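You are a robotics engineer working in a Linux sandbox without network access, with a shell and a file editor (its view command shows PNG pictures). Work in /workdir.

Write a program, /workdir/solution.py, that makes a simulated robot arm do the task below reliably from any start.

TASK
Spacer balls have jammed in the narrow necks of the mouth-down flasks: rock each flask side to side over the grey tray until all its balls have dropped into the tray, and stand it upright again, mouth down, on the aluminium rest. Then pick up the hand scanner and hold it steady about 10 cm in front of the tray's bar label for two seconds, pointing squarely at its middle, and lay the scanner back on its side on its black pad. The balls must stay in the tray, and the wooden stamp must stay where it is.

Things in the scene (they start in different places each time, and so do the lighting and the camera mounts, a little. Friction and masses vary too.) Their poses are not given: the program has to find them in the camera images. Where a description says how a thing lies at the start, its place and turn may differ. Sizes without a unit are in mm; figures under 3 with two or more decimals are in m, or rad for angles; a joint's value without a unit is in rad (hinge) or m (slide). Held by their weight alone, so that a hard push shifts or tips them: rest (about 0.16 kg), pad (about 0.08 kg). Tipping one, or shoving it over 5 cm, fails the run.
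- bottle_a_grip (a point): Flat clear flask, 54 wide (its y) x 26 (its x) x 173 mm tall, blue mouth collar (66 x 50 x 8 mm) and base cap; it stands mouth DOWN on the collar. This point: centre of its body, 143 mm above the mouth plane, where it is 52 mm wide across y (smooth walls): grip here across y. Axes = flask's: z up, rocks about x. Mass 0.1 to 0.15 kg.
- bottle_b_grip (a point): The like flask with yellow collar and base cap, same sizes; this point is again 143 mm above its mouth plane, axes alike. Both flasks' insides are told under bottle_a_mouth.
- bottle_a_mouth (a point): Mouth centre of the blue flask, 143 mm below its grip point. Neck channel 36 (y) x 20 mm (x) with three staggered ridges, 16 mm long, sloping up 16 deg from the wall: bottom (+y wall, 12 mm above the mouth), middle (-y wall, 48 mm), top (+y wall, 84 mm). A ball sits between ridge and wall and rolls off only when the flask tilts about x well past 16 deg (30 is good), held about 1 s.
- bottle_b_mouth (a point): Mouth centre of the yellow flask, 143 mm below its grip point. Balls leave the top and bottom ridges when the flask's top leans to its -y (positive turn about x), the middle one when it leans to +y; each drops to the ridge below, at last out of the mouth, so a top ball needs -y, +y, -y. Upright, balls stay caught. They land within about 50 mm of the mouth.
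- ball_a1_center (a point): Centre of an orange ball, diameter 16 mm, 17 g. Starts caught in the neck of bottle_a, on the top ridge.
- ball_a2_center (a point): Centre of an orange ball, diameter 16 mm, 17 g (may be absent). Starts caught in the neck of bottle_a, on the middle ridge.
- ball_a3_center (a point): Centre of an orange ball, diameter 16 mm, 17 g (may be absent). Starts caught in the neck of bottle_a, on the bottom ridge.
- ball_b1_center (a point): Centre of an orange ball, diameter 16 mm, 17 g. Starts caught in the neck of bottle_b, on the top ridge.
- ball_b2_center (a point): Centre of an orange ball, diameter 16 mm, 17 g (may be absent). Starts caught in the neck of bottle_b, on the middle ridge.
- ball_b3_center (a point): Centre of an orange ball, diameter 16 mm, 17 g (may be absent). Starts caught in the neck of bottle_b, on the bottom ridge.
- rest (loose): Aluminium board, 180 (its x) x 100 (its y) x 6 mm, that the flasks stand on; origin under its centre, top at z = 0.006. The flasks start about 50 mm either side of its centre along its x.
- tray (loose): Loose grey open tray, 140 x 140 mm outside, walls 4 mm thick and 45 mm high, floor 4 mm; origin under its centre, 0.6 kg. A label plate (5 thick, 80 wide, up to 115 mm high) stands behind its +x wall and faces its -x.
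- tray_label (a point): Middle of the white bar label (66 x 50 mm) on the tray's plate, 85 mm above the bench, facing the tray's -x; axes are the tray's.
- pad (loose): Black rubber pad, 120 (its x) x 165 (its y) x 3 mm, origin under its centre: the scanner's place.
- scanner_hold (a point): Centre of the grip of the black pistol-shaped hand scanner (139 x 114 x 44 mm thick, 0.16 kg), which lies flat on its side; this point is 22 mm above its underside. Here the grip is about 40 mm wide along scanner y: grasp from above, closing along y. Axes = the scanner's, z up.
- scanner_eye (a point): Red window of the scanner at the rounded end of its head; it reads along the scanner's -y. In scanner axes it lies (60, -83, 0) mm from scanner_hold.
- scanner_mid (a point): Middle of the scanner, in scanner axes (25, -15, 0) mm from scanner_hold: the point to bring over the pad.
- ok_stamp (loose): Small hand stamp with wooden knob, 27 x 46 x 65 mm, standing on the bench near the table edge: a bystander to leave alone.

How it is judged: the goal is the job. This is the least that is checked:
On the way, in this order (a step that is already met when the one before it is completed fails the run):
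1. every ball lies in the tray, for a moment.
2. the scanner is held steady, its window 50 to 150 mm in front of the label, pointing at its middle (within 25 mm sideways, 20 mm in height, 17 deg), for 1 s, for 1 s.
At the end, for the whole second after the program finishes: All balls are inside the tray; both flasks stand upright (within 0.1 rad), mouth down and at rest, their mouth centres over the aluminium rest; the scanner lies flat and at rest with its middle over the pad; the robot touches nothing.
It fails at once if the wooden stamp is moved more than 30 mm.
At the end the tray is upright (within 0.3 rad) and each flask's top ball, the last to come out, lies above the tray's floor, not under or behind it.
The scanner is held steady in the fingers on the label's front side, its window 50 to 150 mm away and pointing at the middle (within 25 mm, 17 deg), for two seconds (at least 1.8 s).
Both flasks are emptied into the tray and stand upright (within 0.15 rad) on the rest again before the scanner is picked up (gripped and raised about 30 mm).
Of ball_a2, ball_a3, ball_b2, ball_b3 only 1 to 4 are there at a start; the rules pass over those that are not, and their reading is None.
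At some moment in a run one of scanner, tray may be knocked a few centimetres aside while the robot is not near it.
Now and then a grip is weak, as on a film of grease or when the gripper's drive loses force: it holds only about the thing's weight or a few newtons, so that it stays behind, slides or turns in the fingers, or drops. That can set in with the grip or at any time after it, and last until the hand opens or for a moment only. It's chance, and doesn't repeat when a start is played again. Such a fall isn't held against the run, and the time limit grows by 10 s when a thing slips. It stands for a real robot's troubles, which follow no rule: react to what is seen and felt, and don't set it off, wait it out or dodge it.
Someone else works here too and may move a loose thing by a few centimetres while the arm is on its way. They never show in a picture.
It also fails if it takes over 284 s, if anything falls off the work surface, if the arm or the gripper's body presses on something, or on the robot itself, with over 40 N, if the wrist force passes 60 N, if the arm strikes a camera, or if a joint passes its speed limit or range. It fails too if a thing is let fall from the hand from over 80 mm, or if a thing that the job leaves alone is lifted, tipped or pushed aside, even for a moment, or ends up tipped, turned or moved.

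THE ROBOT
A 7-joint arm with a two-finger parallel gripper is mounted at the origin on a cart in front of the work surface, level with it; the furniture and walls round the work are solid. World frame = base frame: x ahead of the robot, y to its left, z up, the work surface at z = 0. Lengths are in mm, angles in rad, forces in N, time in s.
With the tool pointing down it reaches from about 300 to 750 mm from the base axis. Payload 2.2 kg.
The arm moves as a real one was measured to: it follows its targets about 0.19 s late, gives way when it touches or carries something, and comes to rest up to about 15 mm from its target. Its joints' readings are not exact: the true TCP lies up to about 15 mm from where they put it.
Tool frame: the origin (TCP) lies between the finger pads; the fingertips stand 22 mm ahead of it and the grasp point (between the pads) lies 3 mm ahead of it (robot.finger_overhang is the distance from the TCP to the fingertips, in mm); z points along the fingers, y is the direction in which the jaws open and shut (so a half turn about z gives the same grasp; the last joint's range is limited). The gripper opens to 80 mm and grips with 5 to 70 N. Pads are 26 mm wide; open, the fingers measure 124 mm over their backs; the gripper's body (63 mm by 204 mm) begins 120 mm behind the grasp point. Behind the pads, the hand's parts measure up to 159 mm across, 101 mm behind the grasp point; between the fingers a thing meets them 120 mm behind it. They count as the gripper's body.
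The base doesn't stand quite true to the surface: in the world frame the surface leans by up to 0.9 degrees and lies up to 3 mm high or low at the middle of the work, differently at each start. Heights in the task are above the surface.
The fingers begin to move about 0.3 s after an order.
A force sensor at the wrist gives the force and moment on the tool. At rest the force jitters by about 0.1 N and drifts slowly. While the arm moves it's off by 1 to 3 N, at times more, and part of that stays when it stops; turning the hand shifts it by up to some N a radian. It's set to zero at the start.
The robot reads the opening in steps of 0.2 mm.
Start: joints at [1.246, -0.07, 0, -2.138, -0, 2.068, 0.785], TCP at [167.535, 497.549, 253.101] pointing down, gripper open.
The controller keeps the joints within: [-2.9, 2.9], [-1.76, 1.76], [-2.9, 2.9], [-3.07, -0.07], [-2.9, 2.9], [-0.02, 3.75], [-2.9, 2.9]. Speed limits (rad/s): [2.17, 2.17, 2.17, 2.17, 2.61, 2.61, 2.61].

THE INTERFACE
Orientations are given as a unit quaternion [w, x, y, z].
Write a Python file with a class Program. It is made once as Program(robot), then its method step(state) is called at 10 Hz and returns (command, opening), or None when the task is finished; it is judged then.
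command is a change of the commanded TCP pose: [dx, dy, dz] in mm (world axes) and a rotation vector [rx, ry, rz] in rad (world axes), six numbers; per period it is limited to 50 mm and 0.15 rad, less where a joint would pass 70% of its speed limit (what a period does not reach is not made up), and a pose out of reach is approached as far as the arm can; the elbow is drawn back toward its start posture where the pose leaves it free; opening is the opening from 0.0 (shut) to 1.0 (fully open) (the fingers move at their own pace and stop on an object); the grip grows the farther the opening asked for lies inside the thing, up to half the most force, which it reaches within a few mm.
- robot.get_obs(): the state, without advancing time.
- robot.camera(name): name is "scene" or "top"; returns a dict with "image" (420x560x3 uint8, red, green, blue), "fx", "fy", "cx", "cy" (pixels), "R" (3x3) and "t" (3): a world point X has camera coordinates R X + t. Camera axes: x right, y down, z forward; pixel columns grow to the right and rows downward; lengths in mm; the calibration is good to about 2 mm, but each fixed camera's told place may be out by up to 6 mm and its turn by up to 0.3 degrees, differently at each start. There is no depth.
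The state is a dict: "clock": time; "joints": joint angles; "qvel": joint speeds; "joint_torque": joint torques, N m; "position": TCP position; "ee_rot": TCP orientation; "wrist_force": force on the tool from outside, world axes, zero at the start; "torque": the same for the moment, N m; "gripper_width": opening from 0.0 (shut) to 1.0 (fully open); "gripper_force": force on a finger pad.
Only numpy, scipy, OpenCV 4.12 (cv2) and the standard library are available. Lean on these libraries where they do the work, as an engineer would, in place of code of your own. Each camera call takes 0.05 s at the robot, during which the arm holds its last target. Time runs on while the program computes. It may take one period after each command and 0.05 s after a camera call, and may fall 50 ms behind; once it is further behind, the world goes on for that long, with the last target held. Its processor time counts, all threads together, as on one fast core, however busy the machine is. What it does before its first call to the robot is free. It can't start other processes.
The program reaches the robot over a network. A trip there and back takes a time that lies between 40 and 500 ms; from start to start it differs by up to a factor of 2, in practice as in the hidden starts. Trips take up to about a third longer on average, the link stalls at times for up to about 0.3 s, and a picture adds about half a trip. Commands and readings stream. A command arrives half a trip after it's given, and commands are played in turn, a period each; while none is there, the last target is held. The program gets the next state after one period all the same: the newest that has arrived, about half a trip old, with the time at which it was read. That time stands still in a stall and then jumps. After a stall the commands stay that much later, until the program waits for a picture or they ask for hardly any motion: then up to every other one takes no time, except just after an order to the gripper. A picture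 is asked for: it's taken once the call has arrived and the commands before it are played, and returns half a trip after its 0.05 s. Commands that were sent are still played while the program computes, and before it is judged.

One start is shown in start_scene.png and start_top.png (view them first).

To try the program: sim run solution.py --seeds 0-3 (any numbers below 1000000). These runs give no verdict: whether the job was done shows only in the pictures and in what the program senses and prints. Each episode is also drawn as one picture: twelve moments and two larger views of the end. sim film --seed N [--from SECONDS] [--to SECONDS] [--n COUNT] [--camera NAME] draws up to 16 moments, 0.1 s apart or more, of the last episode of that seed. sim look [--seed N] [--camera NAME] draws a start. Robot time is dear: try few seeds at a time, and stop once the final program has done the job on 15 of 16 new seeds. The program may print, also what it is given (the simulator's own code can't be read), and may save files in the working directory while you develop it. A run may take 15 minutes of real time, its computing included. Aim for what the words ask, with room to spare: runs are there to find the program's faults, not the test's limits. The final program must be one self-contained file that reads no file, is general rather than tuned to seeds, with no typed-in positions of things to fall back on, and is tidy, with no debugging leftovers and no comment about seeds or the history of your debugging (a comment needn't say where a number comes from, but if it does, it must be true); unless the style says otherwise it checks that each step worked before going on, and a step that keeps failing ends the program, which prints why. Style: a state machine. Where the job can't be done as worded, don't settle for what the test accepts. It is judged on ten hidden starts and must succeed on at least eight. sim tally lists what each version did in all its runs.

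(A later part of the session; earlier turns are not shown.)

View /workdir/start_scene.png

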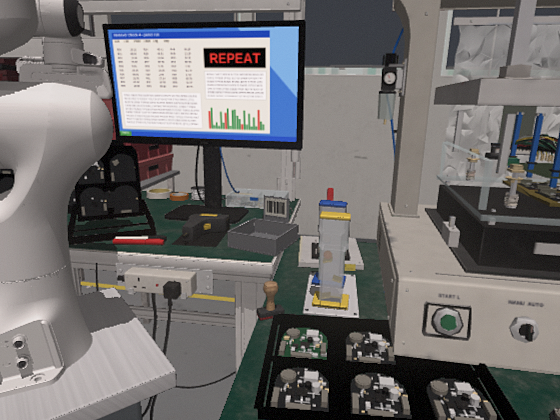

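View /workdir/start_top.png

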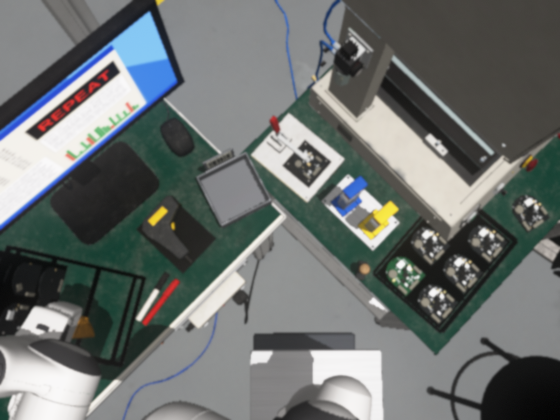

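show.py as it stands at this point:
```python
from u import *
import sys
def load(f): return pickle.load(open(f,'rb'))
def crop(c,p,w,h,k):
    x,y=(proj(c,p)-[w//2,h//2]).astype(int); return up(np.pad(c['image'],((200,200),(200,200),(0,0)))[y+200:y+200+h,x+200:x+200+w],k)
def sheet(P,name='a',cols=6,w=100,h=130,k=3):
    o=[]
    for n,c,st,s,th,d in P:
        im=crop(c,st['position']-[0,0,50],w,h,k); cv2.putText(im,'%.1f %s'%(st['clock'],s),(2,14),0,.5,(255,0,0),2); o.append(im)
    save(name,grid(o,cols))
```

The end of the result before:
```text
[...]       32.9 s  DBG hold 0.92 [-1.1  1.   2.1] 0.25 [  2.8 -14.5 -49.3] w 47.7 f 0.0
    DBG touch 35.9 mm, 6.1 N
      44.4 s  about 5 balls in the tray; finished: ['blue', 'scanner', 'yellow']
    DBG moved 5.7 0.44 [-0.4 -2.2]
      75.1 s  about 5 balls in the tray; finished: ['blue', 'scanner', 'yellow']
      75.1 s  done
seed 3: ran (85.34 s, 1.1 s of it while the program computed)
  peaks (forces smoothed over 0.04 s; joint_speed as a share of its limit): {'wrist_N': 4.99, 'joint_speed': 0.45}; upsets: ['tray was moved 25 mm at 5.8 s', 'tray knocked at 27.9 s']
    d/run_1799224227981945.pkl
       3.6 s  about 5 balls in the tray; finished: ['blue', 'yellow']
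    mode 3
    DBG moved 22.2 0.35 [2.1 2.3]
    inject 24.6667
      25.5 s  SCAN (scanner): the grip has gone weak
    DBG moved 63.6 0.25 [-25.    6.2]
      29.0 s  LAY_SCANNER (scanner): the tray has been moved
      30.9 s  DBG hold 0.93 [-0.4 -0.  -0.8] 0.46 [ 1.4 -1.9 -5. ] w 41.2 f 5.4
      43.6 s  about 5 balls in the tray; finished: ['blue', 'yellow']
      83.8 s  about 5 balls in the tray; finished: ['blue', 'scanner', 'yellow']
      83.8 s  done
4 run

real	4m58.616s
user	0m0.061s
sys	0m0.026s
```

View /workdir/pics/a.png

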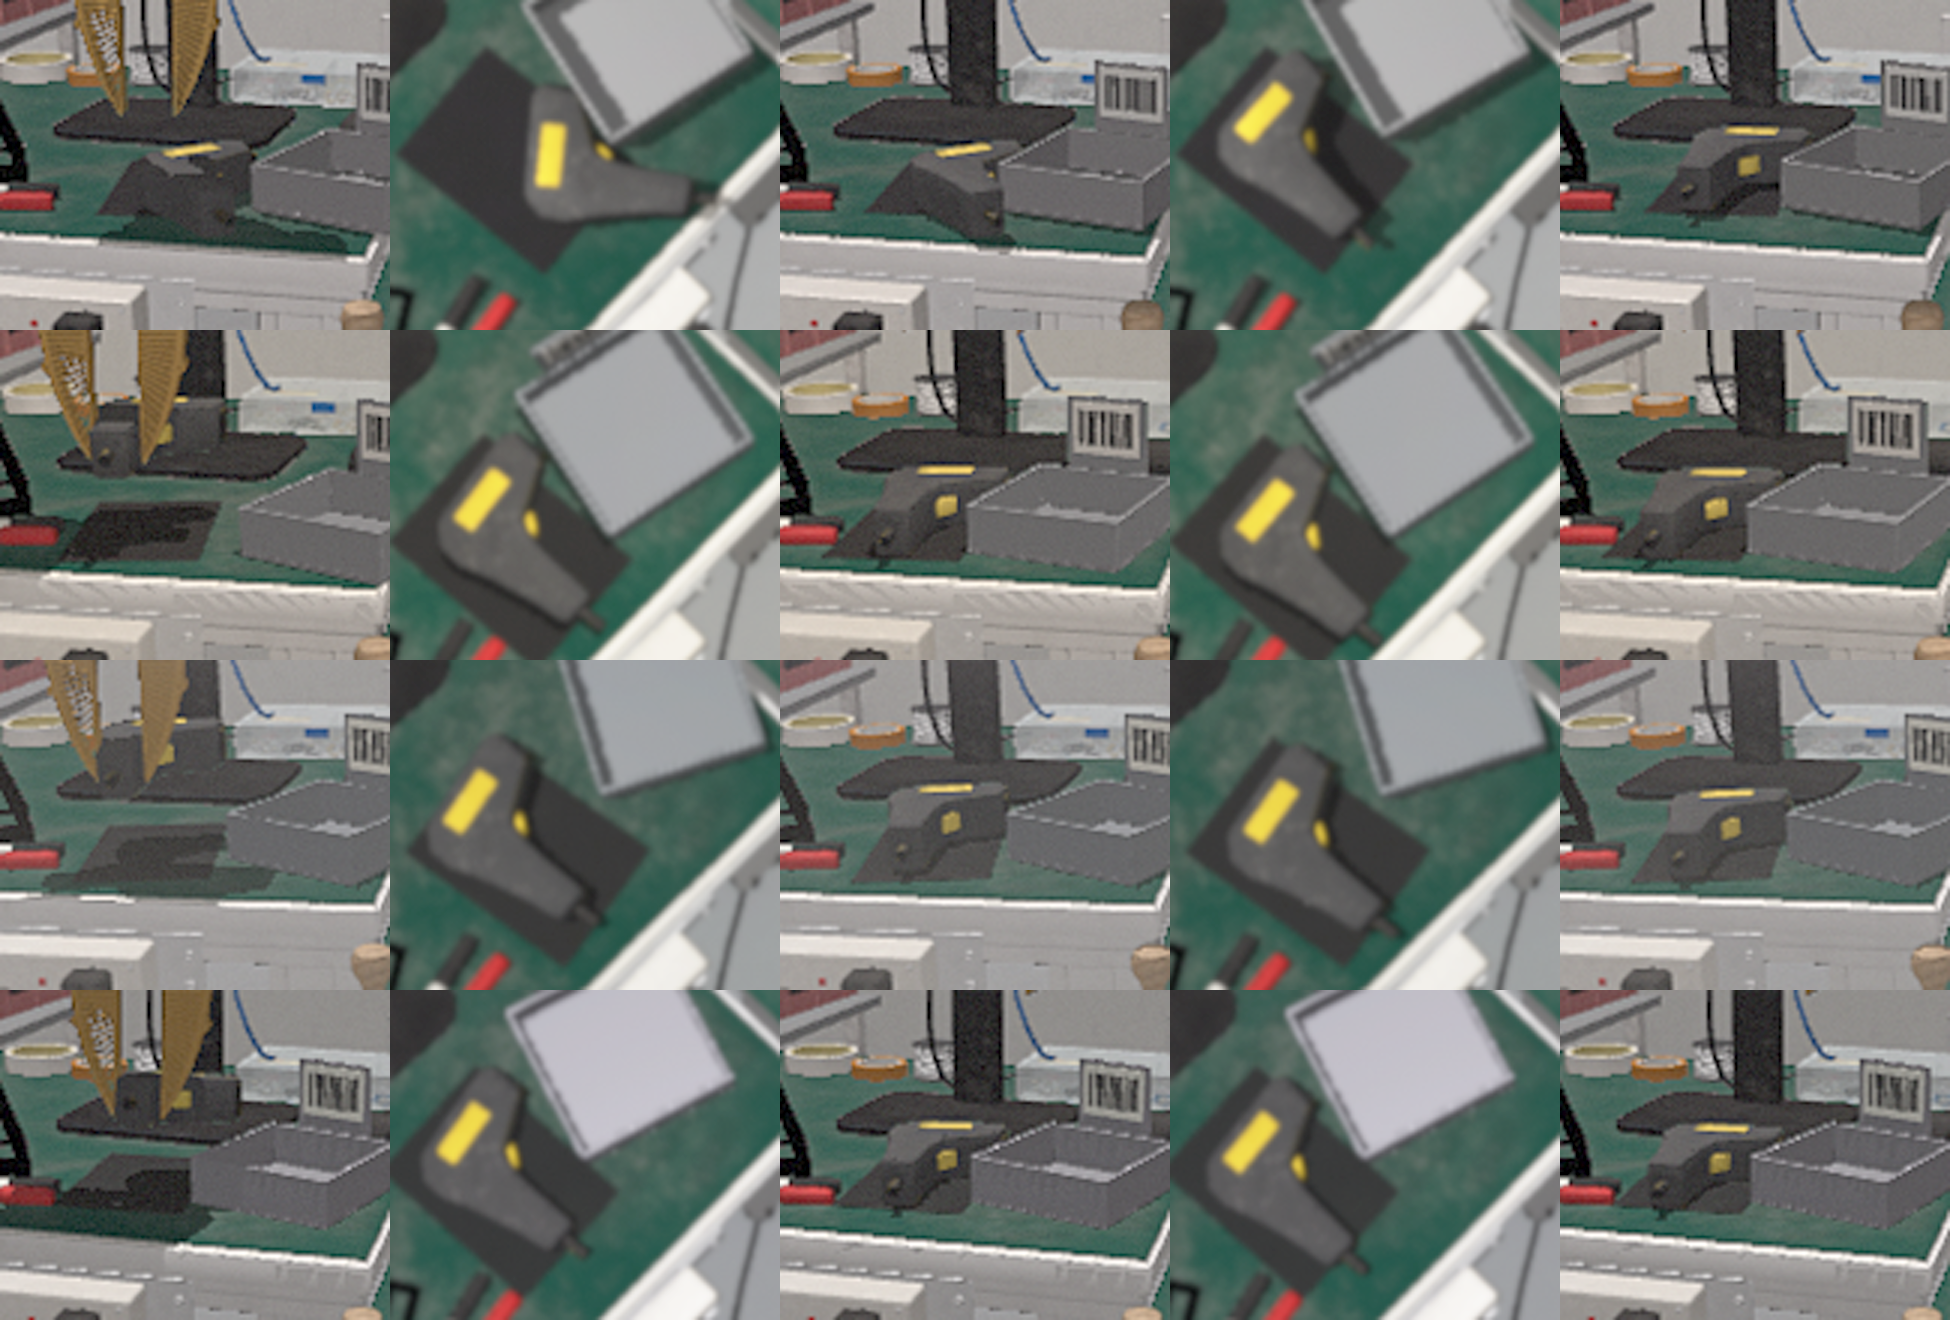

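```bash
cd /workdir; python3 - <<'E'
from show import *
from solution import *
o=[]
for f in sorted(glob.glob('d/run*'))[1:]:
  L,P=load(f)
  if not any(p[3]=='rock' or p[3]=='inspect' for p in P): continue
  row=[]
  for th in FLASKS:
    p=[p for p in P if p[0]=='scene' and p[3]=='carry' and p[4]==th][-1]
    im=crop(p[1],p[2]['position']-[0,0,80],30,64,4).astype(float); g=im.mean(2,keepdims=True); row.append(np.clip(g*1.2+(im-g)*3,0,255).astype(np.uint8))
  p=[p for p in P if p[0]=='top' and p[3]=='survey'][-1]; row.append(crop(p[1],p[5]['seen']['tray'][0],64,64,4)); o.append(np.hstack(row))
  for p in P:
    if p[0]=='top' and p[3]=='inspect':
      r=p[5]['seen']['rest'];b=fit_board(View(p[1]),('edges',REST),r[0],r[1],np.zeros(3)); print(round(b.score,2),(b.position-r[0]).round()[:2],end=' ')
  print()
save('a',grid(o,3))
E
cat solution.py
```

View /workdir/pics/a.png

```text
0.57 [-1.  1.] 0.58 [-1.  1.] 
0.41 [ 4. -4.] 0.46 [ 4. -5.] 
0.45 [ 5. -6.] 0.47 [ 6. -5.] 
0.57 [-2.  1.] 0.56 [-1.  1.] 
0.57 [ 3. -3.] 0.55 [ 3. -3.] 
0.58 [ 3. -2.] 0.6 [ 2. -2.] 
0.54 [ 5. -5.] 0.56 [ 5. -5.] 
0.59 [-0. -0.] 0.57 [ 1. -0.] 
0.6 [ 3. -3.] 0.6 [ 3. -3.] 
0.58 [-0.  1.] 0.55 [-0.  0.] 
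0.59 [-1.  1.] 0.59 [-1.  1.] 
0.59 [-0.  0.] 0.58 [-0.  0.] 
"""Rock the balls out of two flasks into the tray, then scan the tray's label.

Things are found by matching drawn models against both cameras. The hand is found the same
way, which cancels most of the cameras' and the joints' errors. The job is a state machine:
each state is a generator that yields arm commands and returns the next state.
Lengths are in mm, angles in rad, forces in N.
"""
from collections import Counter
from dataclasses import dataclass
from enum import Enum, auto
from itertools import product

import cv2
import numpy as np
from scipy.spatial.transform import Rotation

cv2.setNumThreads(1)

UP = np.array([0.0, 0.0, 1.0])
PERIOD = 0.1


def turn(yaw):
    return Rotation.from_rotvec(UP * yaw)


def wrap(angle, period=2 * np.pi):
    return (angle + period / 2) % period - period / 2


def bearing(point):
    return np.arctan2(point[1], point[0])


def outward(yaw, point):
    """Of a yaw and its opposite, the one that at `point` faces away from the base."""
    return bearing(point) + wrap(yaw - bearing(point), np.pi)


def at_height(point, z):
    return np.r_[point[:2], z]


# ------------------------------------------------------------------------------- shapes
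# A shape is a list of (vertices of a convex part, shade), painted in order.

def box(size, centre):
    return np.array(list(product((-0.5, 0.5), repeat=3))) * size + centre


def disc(radius):
    a = np.linspace(0, 2 * np.pi, 32, endpoint=False)
    return radius * np.c_[np.cos(a), np.sin(a), 0 * a]


def prism(outline, z0, z1):
    return np.array([(x, y, z) for x, y in outline for z in (z0, z1)], float)


# Flask: origin at its grip point.
FLASKS = ("blue", "yellow")
MOUTH = np.array([0.0, 0.0, -143.0])
CAP = [(box((26, 54, 6), (0, 0, 27)), 1.0)]
COLLAR = [(box((50, 66, 8), (0, 0, -139)), 0.9), (box((24, 42, 100), (0, 0, -85)), 0.1)]
FLASK_BODY = [box((26, 52, 60), (0, 0, 0))]
NECK = [(box((0, 34, 92), (0, 0, -80)), 1.0)]
REST = [(box((180, 100, 6), (0, 0, 3)), 1.0)]

# Tray: origin at the middle of its rim.
BALL_AREA = 175.0  # of a ball's brightly coloured part, seen from above
LABEL = np.array([70.0, 0.0, 40.0])
TRAY_BODY = box((140, 140, 45), (0, 0, -22.5))
TRAY_RIM, TRAY_OPENING = box((140, 140, 0), (0, 0, 0)), box((132, 132, 0), (0, 0, 0))
TRAY_ABOVE = [(TRAY_BODY, 0.0), (TRAY_RIM, 1.0), (TRAY_OPENING, 0.0), (box((124, 124, 0), (-4, 0, 0)), 1.0)]
TRAY_ASIDE = [(box((5, 80, 115), (72.5, 0, 12.5)), 0.4), (box((0, 66, 50), LABEL), 1.0),
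              (box((0, 52, 34), LABEL), 0.6), (TRAY_BODY, 0.4), (TRAY_RIM, 1.0), (TRAY_OPENING, 0.4)]

# Scanner: origin at its hold point. Its marks are the yellow trigger and the yellow side patch.
EYE = np.array([60.0, -83.0, 0.0])
MID = np.array([25.0, -15.0, 0.0])
TRIGGER = [(box((12, 12, 14), (15, -29, 0)), 0.7)]
ROUND_TRIGGER = [(box((28, 24, 14), (15, -31, 0)), 1.0)]
PATCH = [(box((20, 50, 1), (60, -22, 22.5)), 1.0)]
SCANNER_BODY = [prism([(-57, -15), (-57, 17), (45, 31), (65, 28), (79, 12), (79, -22), (0, -22)], -22, 22),
                prism([(25, -22), (41, -80), (72, -82), (79, -70), (79, -22)], -22, 22)]
PAD = [(box((120, 165, 3), (0, 0, 1.5)), 1.0)]

# Hand, in the tool frame. The dark round cover on the wrist lies on the tool axis.
WRIST_COVER = np.array([0.0, 0.0, -356.0])
WRIST = [(disc(34.5), 1.0)]
FINGER_PROFILE = ((22, 2, 10), (-20, 22, 12), (-58, 35, 13), (-97, 39, 13))  # z, thickness, half width
FULL_OPENING = 80.0


def fingers(width):
    return [(np.array([(front * half, side * (width / 2 + back * thick), z)
                       for z, thick, half in FINGER_PROFILE for front in (-1, 1) for back in (0, 1)]), 1.0)
            for side in (-1, 1)]


@dataclass(frozen=True)
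class Model:
    """What is known of a thing beforehand."""
    height: float         # of its origin above the bench
    above: tuple          # (field, shape) for the top camera
    aside: tuple          # (field, shape) for the scene camera
    period: float         # the turn after which it looks the same
    least_score: float    # of a believable match
    sign: tuple = None    # (field, shape) that must show from above: it tells front from back


@dataclass(frozen=True)
class Grip:
    """How a thing is taken."""
    opening: float  # of the hand as it comes down
    width: float    # between the pads once gripped
    above: float    # the TCP's height over the thing's origin
    body: list      # the parts between the fingers
    mark: tuple     # (field, shape) by which it is watched in the hand


MODELS = {name: Model(149.0, (name, COLLAR + CAP), (name, CAP), np.pi, 0.75) for name in FLASKS}
MODELS["tray"] = Model(45.0, ("edges", TRAY_ABOVE), ("edges", TRAY_ASIDE), 2 * np.pi, 0.28)
MODELS["scanner"] = Model(25.0, ("yellow", PATCH), ("yellow", TRIGGER + PATCH), 2 * np.pi, 0.6,
                          ("yellow", ROUND_TRIGGER))
GRIPS = {name: Grip(80.0, 51.0, 3.0, FLASK_BODY, (name, CAP)) for name in FLASKS}
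GRIPS["scanner"] = Grip(72.0, 40.0, 6.0, SCANNER_BODY, ("yellow", TRIGGER + PATCH))


# ------------------------------------------------------------------------------- vision

HUES = {"blue": (220, 18), "yellow": (53, 13), "brown": (33, 10), "orange": (25, 16), "green": (155, 35)}  # degrees


def edge_field(grey):
    """Edge strength and direction, the same whichever side is brighter."""
    g = (cv2.Sobel(grey, cv2.CV_32F, 1, 0) + 1j * cv2.Sobel(grey, cv2.CV_32F, 0, 1)) / 8
    doubled = g * g / (np.abs(g) + 1e-6) / (np.abs(g) + 0.1)
    return np.dstack([doubled.real, doubled.imag]).astype(np.float32)


def peak(values, i):
    """The maximum at index i, refined by a parabola through its neighbours: (index, gain in value)."""
    if not 0 < i < len(values) - 1:
        return float(i), 0.0
    a, b, c = values[i - 1:i + 2]
    step = 0.5 * (a - c) / min(a - 2 * b + c, -1e-9)
    return i + step, 0.25 * (c - a) * step


class View:
    """One calibrated picture."""

    def __init__(self, shot):
        self.rgb = shot["image"].astype(np.float32) / 255
        self.R, self.t = np.asarray(shot["R"]), np.asarray(shot["t"])
        self.focal = np.array([shot["fx"], shot["fy"]])
        self.centre = np.array([shot["cx"], shot["cy"]])
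        self.origin = -self.R.T @ self.t
        self.fields = {}

    def project(self, points):
        p = points @ self.R.T + self.t
        return p[..., :2] / p[..., 2:] * self.focal + self.centre

    def ray(self, pixel):
        d = self.R.T @ np.r_[(pixel - self.centre) / self.focal, 1.0]
        return d / np.linalg.norm(d)

    def on_plane(self, pixel, z):
        d = self.ray(pixel)
        return self.origin + d * (z - self.origin[2]) / d[2]

    def scale(self, point):
        """Millimetres per pixel at a point."""
        return (self.R @ point + self.t)[2] / self.focal[0]

    def field(self, name):
        """How much each pixel looks like the named colour or feature."""
        if name not in self.fields:
            self.fields[name] = self.make_field(name)
        return self.fields[name]

    def make_field(self, name):
        hue, sat, val = cv2.split(cv2.cvtColor(self.rgb, cv2.COLOR_RGB2HSV))
        if name == "edges":
            return edge_field(np.log(val + 0.05))
        if name == "mat edges":  # where the bench's green mat meets something dark
            return edge_field(np.minimum(self.field("green") / 0.3, 1)) * (val < 0.4)[..., None]
        if name == "red":
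            r, g, b = cv2.split(self.rgb)
            return cv2.GaussianBlur((r - g - 0.25 * np.maximum(g - b, 0)) / (val + 0.05), (0, 0), 1.0)
        mean, width = HUES[name]
        field = sat * val / (val + 0.1) * np.exp(-(wrap(hue - mean, 360) / width) ** 2)
        if name == "brown":  # fill the gaps between the fingers' ribs
            field = cv2.morphologyEx(field, cv2.MORPH_CLOSE, np.ones((5, 5), np.uint8))
        return field

    def paint(self, shape, position, rotation, margin=4, fine=4):
        """Draw a shape as this camera would see it: (patch, pixel of its corner)."""
        outlines = [self.project(rotation.apply(part) + position) for part, _ in shape]
        every = np.vstack([outline for outline, (_, shade) in zip(outlines, shape) if shade > 0])
        corner = np.floor(every.min(0)).astype(int) - margin
        w, h = np.ceil(every.max(0)).astype(int) + margin + 1 - corner
        canvas = np.zeros((h * fine, w * fine), np.float32)
        for outline, (_, shade) in zip(outlines, shape):
            points = np.round(((outline - corner + 0.5) * fine - 0.5) * 16).astype(np.int32)
            cv2.fillConvexPoly(canvas, cv2.convexHull(points), shade, shift=4)
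        patch = cv2.resize(canvas, (w, h), interpolation=cv2.INTER_AREA)
        return cv2.GaussianBlur(patch, (0, 0), 0.8), corner

    def window(self, name, corner, patch, border=0):
        """The part of a field that lies under a patch, with a border round it."""
        size = np.array(patch.shape[1::-1]) + 2 * border
        move = np.float32(np.c_[np.eye(2), border - corner])
        return cv2.warpAffine(self.field(name), move, tuple(size), flags=cv2.INTER_NEAREST)

    def inside(self, name, shape, position, rotation):
        """A field's values within a shape."""
        patch, corner = self.paint(shape, position, rotation)
        return self.window(name, corner, patch)[patch > 0.5]

    def slide(self, name, patch, corner, reach):
        """Slide a patch up to `reach` pixels over a field: (best score, its shift)."""
        window = self.window(name, corner, patch, reach)
        window[::2] += 0.06  # a little contrast everywhere, so that blank areas score nothing
        scores = cv2.matchTemplate(window, patch, cv2.TM_CCOEFF_NORMED)
        _, best, _, (u, v) = cv2.minMaxLoc(scores)
        place, gain = np.array([peak(scores[v], u), peak(scores[:, u], v)]).T
        return best + gain.sum(), place - reach

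    def match(self, name, shape, position, rotation, reach):
        """Look for a shape near a pose: (best score, pixel of its origin)."""
        patch, corner = self.paint(shape, position, rotation)
        score, shift = self.slide(name, edge_field(patch) if name.endswith("edges") else patch, corner, reach)
        return score, self.project(position) + shift


@dataclass
class Sighting:
    """The pose of a level thing as the cameras have it."""
    position: np.ndarray
    yaw: float
    score: float
    bias: np.ndarray = None  # what the scene camera adds to the top camera's estimate
    top: View = None         # the pictures it was found in
    side: View = None

    def point(self, local):
        return self.position + turn(self.yaw).apply(local)

    def local(self, point):
        return turn(-self.yaw).apply(point - self.position)


def cross(top_origin, top_ray, side_origin, side_ray):
    """The point on the scene camera's ray, the sharper one, that is nearest the top camera's."""
    depth = np.linalg.lstsq(np.c_[side_ray, -top_ray], top_origin - side_origin, rcond=None)[0][0]
    return side_origin + depth * side_ray


def spread(middle, degrees, step):
    return middle + np.radians(np.arange(-degrees, degrees + 0.1, step))


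def fit_above(top, look, position, yaw, reach):
    """Fit a (field, shape) in the top view, from a rough pose."""
    for degrees, step, pixels in ((24, 6, reach), (6, 2, 3)):
        yaws = spread(yaw, degrees, step)
        scores, found = zip(*(top.match(*look, position, turn(y), pixels) for y in yaws))
        best = int(np.argmax(scores))
        yaw = np.interp(peak(scores, best)[0], np.arange(len(yaws)), yaws)
        position = top.on_plane(found[best], position[2])
    return Sighting(position, yaw, scores[best])


def refine(model, top, side, position, yaw, reach):
    """Fit a thing in both views, from a rough pose."""
    above = fit_above(top, model.above, at_height(position, model.height), yaw, reach)
    score, pixel = side.match(*model.aside, above.position, turn(above.yaw), 11)
    position = cross(top.origin, above.position - top.origin, side.origin, side.ray(pixel))
    score = np.sqrt(max(above.score, 0) * max(score, 0))
    if model.sign and top.inside(*model.sign, above.position, turn(above.yaw)).max() < 0.15:
        score /= 2
    return Sighting(position, above.yaw, score, position - above.position, top, side)


def search(model, top, side):
    """Find a thing anywhere in front of the arm and within its reach."""
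    candidates = []
    for direction, yaw in product(np.radians((-35, 0, 35)), np.arange(0, model.period, np.radians(10))):
        middle = turn(direction).apply([520.0, 0.0, model.height])
        score, pixel = top.match(*model.above, middle, turn(yaw), 85)
        candidates.append((score, top.on_plane(pixel, model.height), yaw))
    distinct = []
    for _, position, yaw in sorted(candidates, key=lambda c: -c[0]):
        if all(np.linalg.norm(position - p) > 25 or abs(wrap(yaw - y, model.period)) > 0.7 for p, y in distinct):
            distinct.append((position, yaw))
    return max((refine(model, top, side, *pose, 8) for pose in distinct[:6]), key=lambda s: s.score)


def has_moved(before, now, look, position, yaw):
    """Whether a thing's own picture from one view is found elsewhere in a later one."""
    name, shape = look
    mask, corner = before.paint([(part, 1.0) for part, _ in shape], position, turn(yaw))
    patch = before.window(name, corner, mask)
    patch[mask < 0.05] = 0
    score, shift = now.slide(name, patch, corner, 28)
    distance = np.linalg.norm(now.on_plane(now.project(position) + shift, position[2]) - position)
    print(f"DBG moved {distance:.1f} {score:.2f} {shift.round(1)}")
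    return distance > 7


def fit_board(top, look, guess, yaw, bias):
    """Find the rest or the pad near a guess; `bias` is that of the things on it."""
    board = max((fit_above(top, look, at_height(guess - bias, 0.0), yaw + twist, 26) for twist in (-0.35, 0.35)),
                key=lambda s: s.score)
    board.position += bias
    return board


def count_balls(top, tray):
    """About how many balls lie in the tray, from the orange area on its floor."""
    orange = top.inside("orange", [(TRAY_OPENING, 1.0)], tray.position - tray.bias - 20 * UP, turn(tray.yaw))
    return (orange > max(0.2, 0.45 * orange.max())).sum() * top.scale(tray.position) ** 2 / BALL_AREA


def holds_balls(side, position, rotation):
    """Whether a ball shows, as a reddish spot, through the neck of a flask at a pose."""
    red = side.inside("red", NECK, position, rotation)
    print(f"DBG red {np.percentile(red, 99) - np.median(red):.3f}")
    return np.percentile(red, 99) - np.median(red) > 0.05


# ------------------------------------------------------------------------------- motion
< truncated lines 348-658 >
..._hold(side) > SLIP_LIMIT:
            raise Fault("it has slipped in the fingers")

    # Poses

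    def tool_pose(self, position, rotation):
        """The TCP pose that puts the held thing at a pose given as the cameras see it."""
        tool = rotation * self.hand_to_thing.inv()
        return position - self.offset - tool.apply(self.in_hand), tool

    def carry_to(self, position, yaw, speed=120.0):
        yield from self.arm.move(*self.tool_pose(position, turn(yaw)), speed)

    def level(self, name):
        """The height of a thing's origin when it is in its place, going by the tray's."""
        return self.seen["tray"].position[2] - MODELS["tray"].height + MODELS[name].height

    def scanner_rise(self):
        """How far the scanner's head is propped up; nothing if it lies flat."""
        rise = self.seen["scanner"].position[2] - self.level("scanner")
        return rise if rise > 8 else 0.0

    def grip_pose(self):
        thing = self.seen[self.thing]
        handle_lower = self.scanner_rise() / 2 if self.thing == "scanner" else 0.0
        position = thing.position - self.offset + (GRIPS[self.thing].above - handle_lower) * UP
        return position, down(outward(thing.yaw, position))

    def other_flask(self):
        return self.seen[FLASKS[1 - FLASKS.index(self.thing)]]

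    def flask_place(self):
        """The held flask's spot on the rest: the free end, a little toward the robot."""
        rest = self.seen["rest"]
        other = rest.local(self.other_flask().position)
        spot = rest.point([-np.sign(other[0]) * np.clip(100 - abs(other[0]), 48, 62), 8.0, 0.0])
        return at_height(spot, self.seen[self.thing].position[2]), outward(rest.yaw, spot)

    def carry_flask(self, goal, yaw):
        """Take the flask level to above `goal`, passing the other one on the robot's side."""
        rest, height = self.seen["rest"], self.seen[self.thing].position[2] + CARRY_LIFT
        here = self.arm.target + self.offset + self.arm.target_rotation.apply(self.in_hand)
        start, end, other = (rest.local(p) for p in (here, goal, self.other_flask().position))
        ahead = np.sign(end[0] - start[0])
        if ahead * start[0] < ahead * other[0] + 50 and ahead * end[0] > ahead * other[0]:
            for x in (other[0] - 55 * ahead, other[0] + 55 * ahead):
                if ahead * x > ahead * start[0]:
                    yield from self.carry_to(at_height(rest.point([x, other[1] + SIDESTEP, 0]), height),
                                             outward(rest.yaw, here))
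        yield from self.carry_to(at_height(goal, height), yaw)

    def rock_pose(self, share):
        """The TCP pose with the mouth over the tray's middle and a share (-1..1) of the full lean."""
        tray = self.seen["tray"]
        rotation = turn(bearing(tray.position) - share * LEAN_INWARD) * Rotation.from_rotvec([share * LEAN, 0, 0])
        return self.tool_pose(tray.position + POUR_HEIGHT * UP - rotation.apply(MOUTH), rotation)

    def lean_to(self, share):
        start = self.lean

        def pose_at(u):
            self.lean = start + u * (share - start)
            return self.rock_pose(self.lean)

        yield from self.arm.follow(pose_at, 0.8 + abs(share - start))

    def scan_pose(self):
        tray = self.seen["tray"]
        yaw = tray.yaw + np.pi / 2
        return tray.point(LABEL - (SCAN_DISTANCE, 0, 0)) - turn(yaw).apply(EYE), yaw

    def scanner_place(self):
        """A pose along the pad, near its middle, that keeps scanner and fingers off the tray."""
        pad, tray, scanner = self.seen["pad"], self.seen["tray"], self.seen["scanner"]
        along = scanner.yaw + wrap(pad.yaw + np.pi / 2 - scanner.yaw, np.pi)
        outline = np.vstack(SCANNER_BODY + [box((30, 110, 0), (0, 0, 0))])
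        walls = cv2.convexHull(np.float32(tray.point(TRAY_RIM)[:, :2]))
        options = []
        for dx, dy, twist in product(range(-30, 31, 10), range(-30, 31, 10), (-0.3, 0.0, 0.3)):
            position = pad.point([dx, dy, 0]) - turn(along + twist).apply(MID)
            hull = cv2.convexHull(np.float32(position + turn(along + twist).apply(outline))[:, :2].copy())
            gap = min(-cv2.pointPolygonTest(a, corner.tolist(), True)
                      for a, b in ((walls, hull), (hull, walls)) for corner in b[:, 0])
            options.append((np.hypot(dx, dy) + 40 * abs(twist) + 4 * max(0, 15 - gap), position, along + twist))
        _, position, yaw = min(options, key=lambda option: option[0])
        return at_height(position, self.level("scanner")), yaw

    def rise(self):
        """Bring the held thing upright and up to carrying height where it is."""
        position, rotation = self.held_pose()
        height = self.seen[self.thing].position[2] + CARRY_LIFT
        yield from self.carry_to(at_height(position, height), bearing(rotation.apply([1, 0, 0])))

    def set_down(self, place, yaw):
        """Put the held thing down gently from carrying height, allowing for any slip."""
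        position, rotation = self.tool_pose(place, turn(yaw))
        free = self.arm.force[2]
        yield from self.arm.move(position + 14 * UP, rotation, 70.0, 8.0)
        yield from self.arm.trim(position + 14 * UP, rotation, 3.0, free)
        yield from self.arm.touch_down(place[2] - self.offset[2] + GRIPS[self.thing].above)
        self.seen[self.thing].position, self.seen[self.thing].yaw = place, yaw

    # States

    def survey(self):
        """Look at everything from the lookout, check the work so far and choose what is next."""
        arm = self.arm
        if arm.target[2] < TRAVEL_HEIGHT - 10:
            yield from arm.move(at_height(arm.target, TRAVEL_HEIGHT), max_force=np.inf)
        yield from arm.move(LOOKOUT, down(np.radians(45)), 200.0)
        top, side = yield from arm.look("top", "scene")
        for name in MODELS:
            self.find(name, top, side)
        self.find_rest(top)
        self.find_pad(top)
        rest, pad, tray = self.seen["rest"], self.seen["pad"], self.seen["tray"]
        self.say("DBG " + " | ".join(f"{n} {s.position.round()} {np.degrees(s.yaw):.0f} {s.score:.2f}" for n, s in self.seen.items()))
        balls = round(count_balls(top, tray))
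        self.say(f"about {balls} balls in the tray; finished: {sorted(self.finished)}")
        if balls < len(self.finished & set(FLASKS)):
            return self.retry(State.SURVEY, State.SURVEY, "the balls are not in the tray")
        for name in sorted(FLASKS, key=lambda n: np.linalg.norm(self.seen[n].position - tray.position)):
            if name not in self.finished or np.any(np.abs(rest.local(self.seen[name].position)[:2]) > (75, 32)):
                self.thing = name
                return State.APPROACH
        off_pad = np.any(np.abs(pad.local(self.seen["scanner"].point(MID))[:2]) > (45, 62))
        if "scanner" not in self.finished or off_pad or self.scanner_rise():
            self.thing = "scanner"
            return State.APPROACH
        self.say("done")
        return State.DONE

    def approach(self):
        """Hover over the thing and find the hand there."""
        arm = self.arm
        arm.opening = GRIPS[self.thing].opening
        position, rotation = self.grip_pose()
        yield from arm.move(at_height(position, TRAVEL_HEIGHT), rotation, 200.0)
        yield from arm.move(position + 85 * UP)
        top, side = yield from arm.look("top", "scene")
        self.find_hand(top, side)
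        if self.has_moved(self.thing, side):
            raise Fault("it has been moved")
        return State.GRASP

    def grasp(self):
        """Line up just over the thing, see that it is still there, come down and grip firmly."""
        arm, grip, thing = self.arm, GRIPS[self.thing], self.seen[self.thing]
        position, rotation = self.grip_pose()
        yield from arm.move(position + 62 * UP, rotation)
        yield from arm.trim(position + 62 * UP, rotation, 3.0)
        side, = yield from arm.look("scene")
        if self.has_moved(self.thing, side):
            raise Fault("it has been moved")
        free = arm.force[2]
        yield from arm.move(arm.target + position - arm.position, speed=45.0, max_force=8.0)
        yield from arm.trim(position, rotation, 2.0, free)
        if arm.position[2] - position[2] > 12:
            raise Fault("the fingers cannot get down round it")
        yield from arm.set_opening(0.0)
        if not arm.firm:
            self.say(f"weak grip ({arm.state['gripper_force']:.0f} N): gripping again")
            yield from arm.set_opening(grip.opening)
            yield from arm.set_opening(0.0)
        if abs(arm.width - grip.width) > 7:
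            raise Fault(f"the fingers stopped at {arm.width:.0f} mm")
        arm.grip_width = arm.width
        self.in_hand = arm.rotation.inv().apply(position - grip.above * UP - arm.position) * (1, 0, 1)
        self.gripped_at = self.in_hand[2]
        self.say(f"DBG in hand {self.in_hand.round(1)} w {arm.width:.1f} F {arm.force.round(1)}")
        yaw = outward(thing.yaw, position) if self.thing in FLASKS else thing.yaw
        self.hand_to_thing = rotation.inv() * turn(yaw)
        return State.LIFT

    def lift(self):
        """Raise the thing a little and see that it comes along."""
        arm = self.arm
        inward = turn(self.seen["rest"].yaw).apply([0, 4.0, 0]) if self.thing in FLASKS else 0.0
        yield from arm.move(arm.target + TEST_LIFT * UP + inward, speed=30.0)
        side, = yield from arm.look("scene")
        self.check_hold(side)
        if self.thing == "scanner":
            return State.LAY_SCANNER if self.thing in self.finished else State.AIM
        return State.STAND_FLASK if self.thing in self.finished else State.CARRY

    def put_back(self):
        """Lower a badly held thing to where it was just taken from."""
        yield from self.arm.touch_down(self.grip_pose()[0][2])
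        return State.RELEASE

    def carry(self):
        """Take the flask over the tray, looking at the tray before and after the trip."""
        arm, flask = self.arm, self.seen[self.thing]
        inward = turn(self.seen["rest"].yaw).apply([0, 10.0, 0])
        yield from self.carry_flask(flask.position + inward, outward(flask.yaw, flask.position))
        top, side = yield from arm.look("top", "scene")
        self.check_hold(side)
        self.find("tray", top, side)
        tray = self.seen["tray"]
        yield from self.carry_flask(tray.position, bearing(tray.position))
        yield from arm.move(*self.rock_pose(0), speed=40.0)
        yield from arm.wait(0.3)
        side, = yield from arm.look("scene")
        self.check_hold(side)
        if self.has_moved("tray", side):
            yield from self.rise()
            return self.retry(State.CARRY, State.CARRY, "the tray has been moved")
        return State.ROCK

    def rock(self):
        """Lean right and left twice about the mouth, which frees a top ball whichever way it faces."""
        yield from self.arm.move(*self.rock_pose(0), speed=60.0)
        for _ in range(2):
            yield from self.lean_to(1.0)
            yield from self.arm.wait(LEAN_HOLD)
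            yield from self.lean_to(-1.0)
            yield from self.arm.wait(LEAN_HOLD - 0.6)
            side, = yield from self.arm.look("scene")
            self.check_hold(side)
        yield from self.lean_to(0.0)
        return State.INSPECT

    def inspect(self):
        """Turn the flask's face toward the scene camera and look for balls in its neck."""
        arm, tray = self.arm, self.seen["tray"]
        height = self.seen[self.thing].position[2] + CARRY_LIFT
        yield from self.carry_to(at_height(tray.position, height), bearing(tray.position) + 0.5)
        top, side = yield from arm.look("top", "scene")
        slipped = self.watch_hold(side) > SLIP_LIMIT
        self.find_rest(top)
        other = FLASKS[1 - FLASKS.index(self.thing)]
        if self.has_moved(other, side):
            self.find(other, top, side)
        if holds_balls(side, *self.held_pose()):
            return self.retry(State.INSPECT, State.STAND_FLASK if slipped else State.ROCK, "a ball is still in it")
        self.finished.add(self.thing)
        return State.STAND_FLASK

    def stand_flask(self):
        place, yaw = self.flask_place()
        if self.lean:
            yield from self.lean_to(0.0)
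            yield from self.arm.settle()
        yield from self.rise()
        yield from self.carry_flask(place, yaw)
        side, = yield from self.arm.look("scene")
        self.watch_hold(side)
        yield from self.set_down(place, yaw)
        return State.RELEASE

    def aim(self):
        """Look at the tray once more, then bring the scanner's window squarely before the label."""
        arm, scanner = self.arm, self.seen["scanner"]
        yield from self.rise()
        yield from self.carry_to(scanner.position + CARRY_LIFT * UP, scanner.yaw)
        top, side = yield from arm.look("top", "scene")
        self.check_hold(side)
        if self.has_moved("tray", side) or self.tray_has_moved(top):
            self.find("tray", top, side)
        position, yaw = self.scan_pose()
        yield from self.carry_to(position + 12 * UP, yaw)
        top, side = yield from arm.look("top", "scene")
        self.check_hold(side)
        if self.tray_has_moved(top):
            return self.retry(State.AIM, State.AIM, "the tray has been moved")
        yield from self.carry_to(position, yaw)
        yield from arm.trim(*self.tool_pose(position, turn(yaw)), 4.0)
        return State.SCAN

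    def scan(self):
        """Hold still, then check that scanner and tray have stayed where they should be."""
        yield from self.arm.wait(SCAN_TIME)
        top, side = yield from self.arm.look("top", "scene")
        self.check_hold(side)
        self.find_pad(top)
        if self.tray_has_moved(top):
            return self.retry(State.SCAN, State.AIM, "the tray has been moved")
        self.finished.add("scanner")
        return State.LAY_SCANNER

    def lay_scanner(self):
        place, yaw = self.scanner_place()
        yield from self.rise()
        yield from self.carry_to(place + CARRY_LIFT * UP, yaw)
        top, side = yield from self.arm.look("top", "scene")
        if self.tray_has_moved(top):
            self.find("tray", top, side)
            return self.retry(State.LAY_SCANNER, State.LAY_SCANNER, "the tray has been moved")
        if self.watch_hold(side) > SLIP_LIMIT:
            self.finished.discard("scanner")  # it may have sunk during the scan, hidden by a finger
        yield from self.set_down(place, yaw)
        return State.RELEASE

    def release(self):
        """Open the hand and draw it straight up."""
        arm = self.arm
        arm.grip_width, self.lean = None, 0.0
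        yield from arm.set_opening(GRIPS[self.thing].opening)
        yield from arm.move(arm.target + 60 * UP, speed=70.0, max_force=np.inf)
        return State.SURVEY
```

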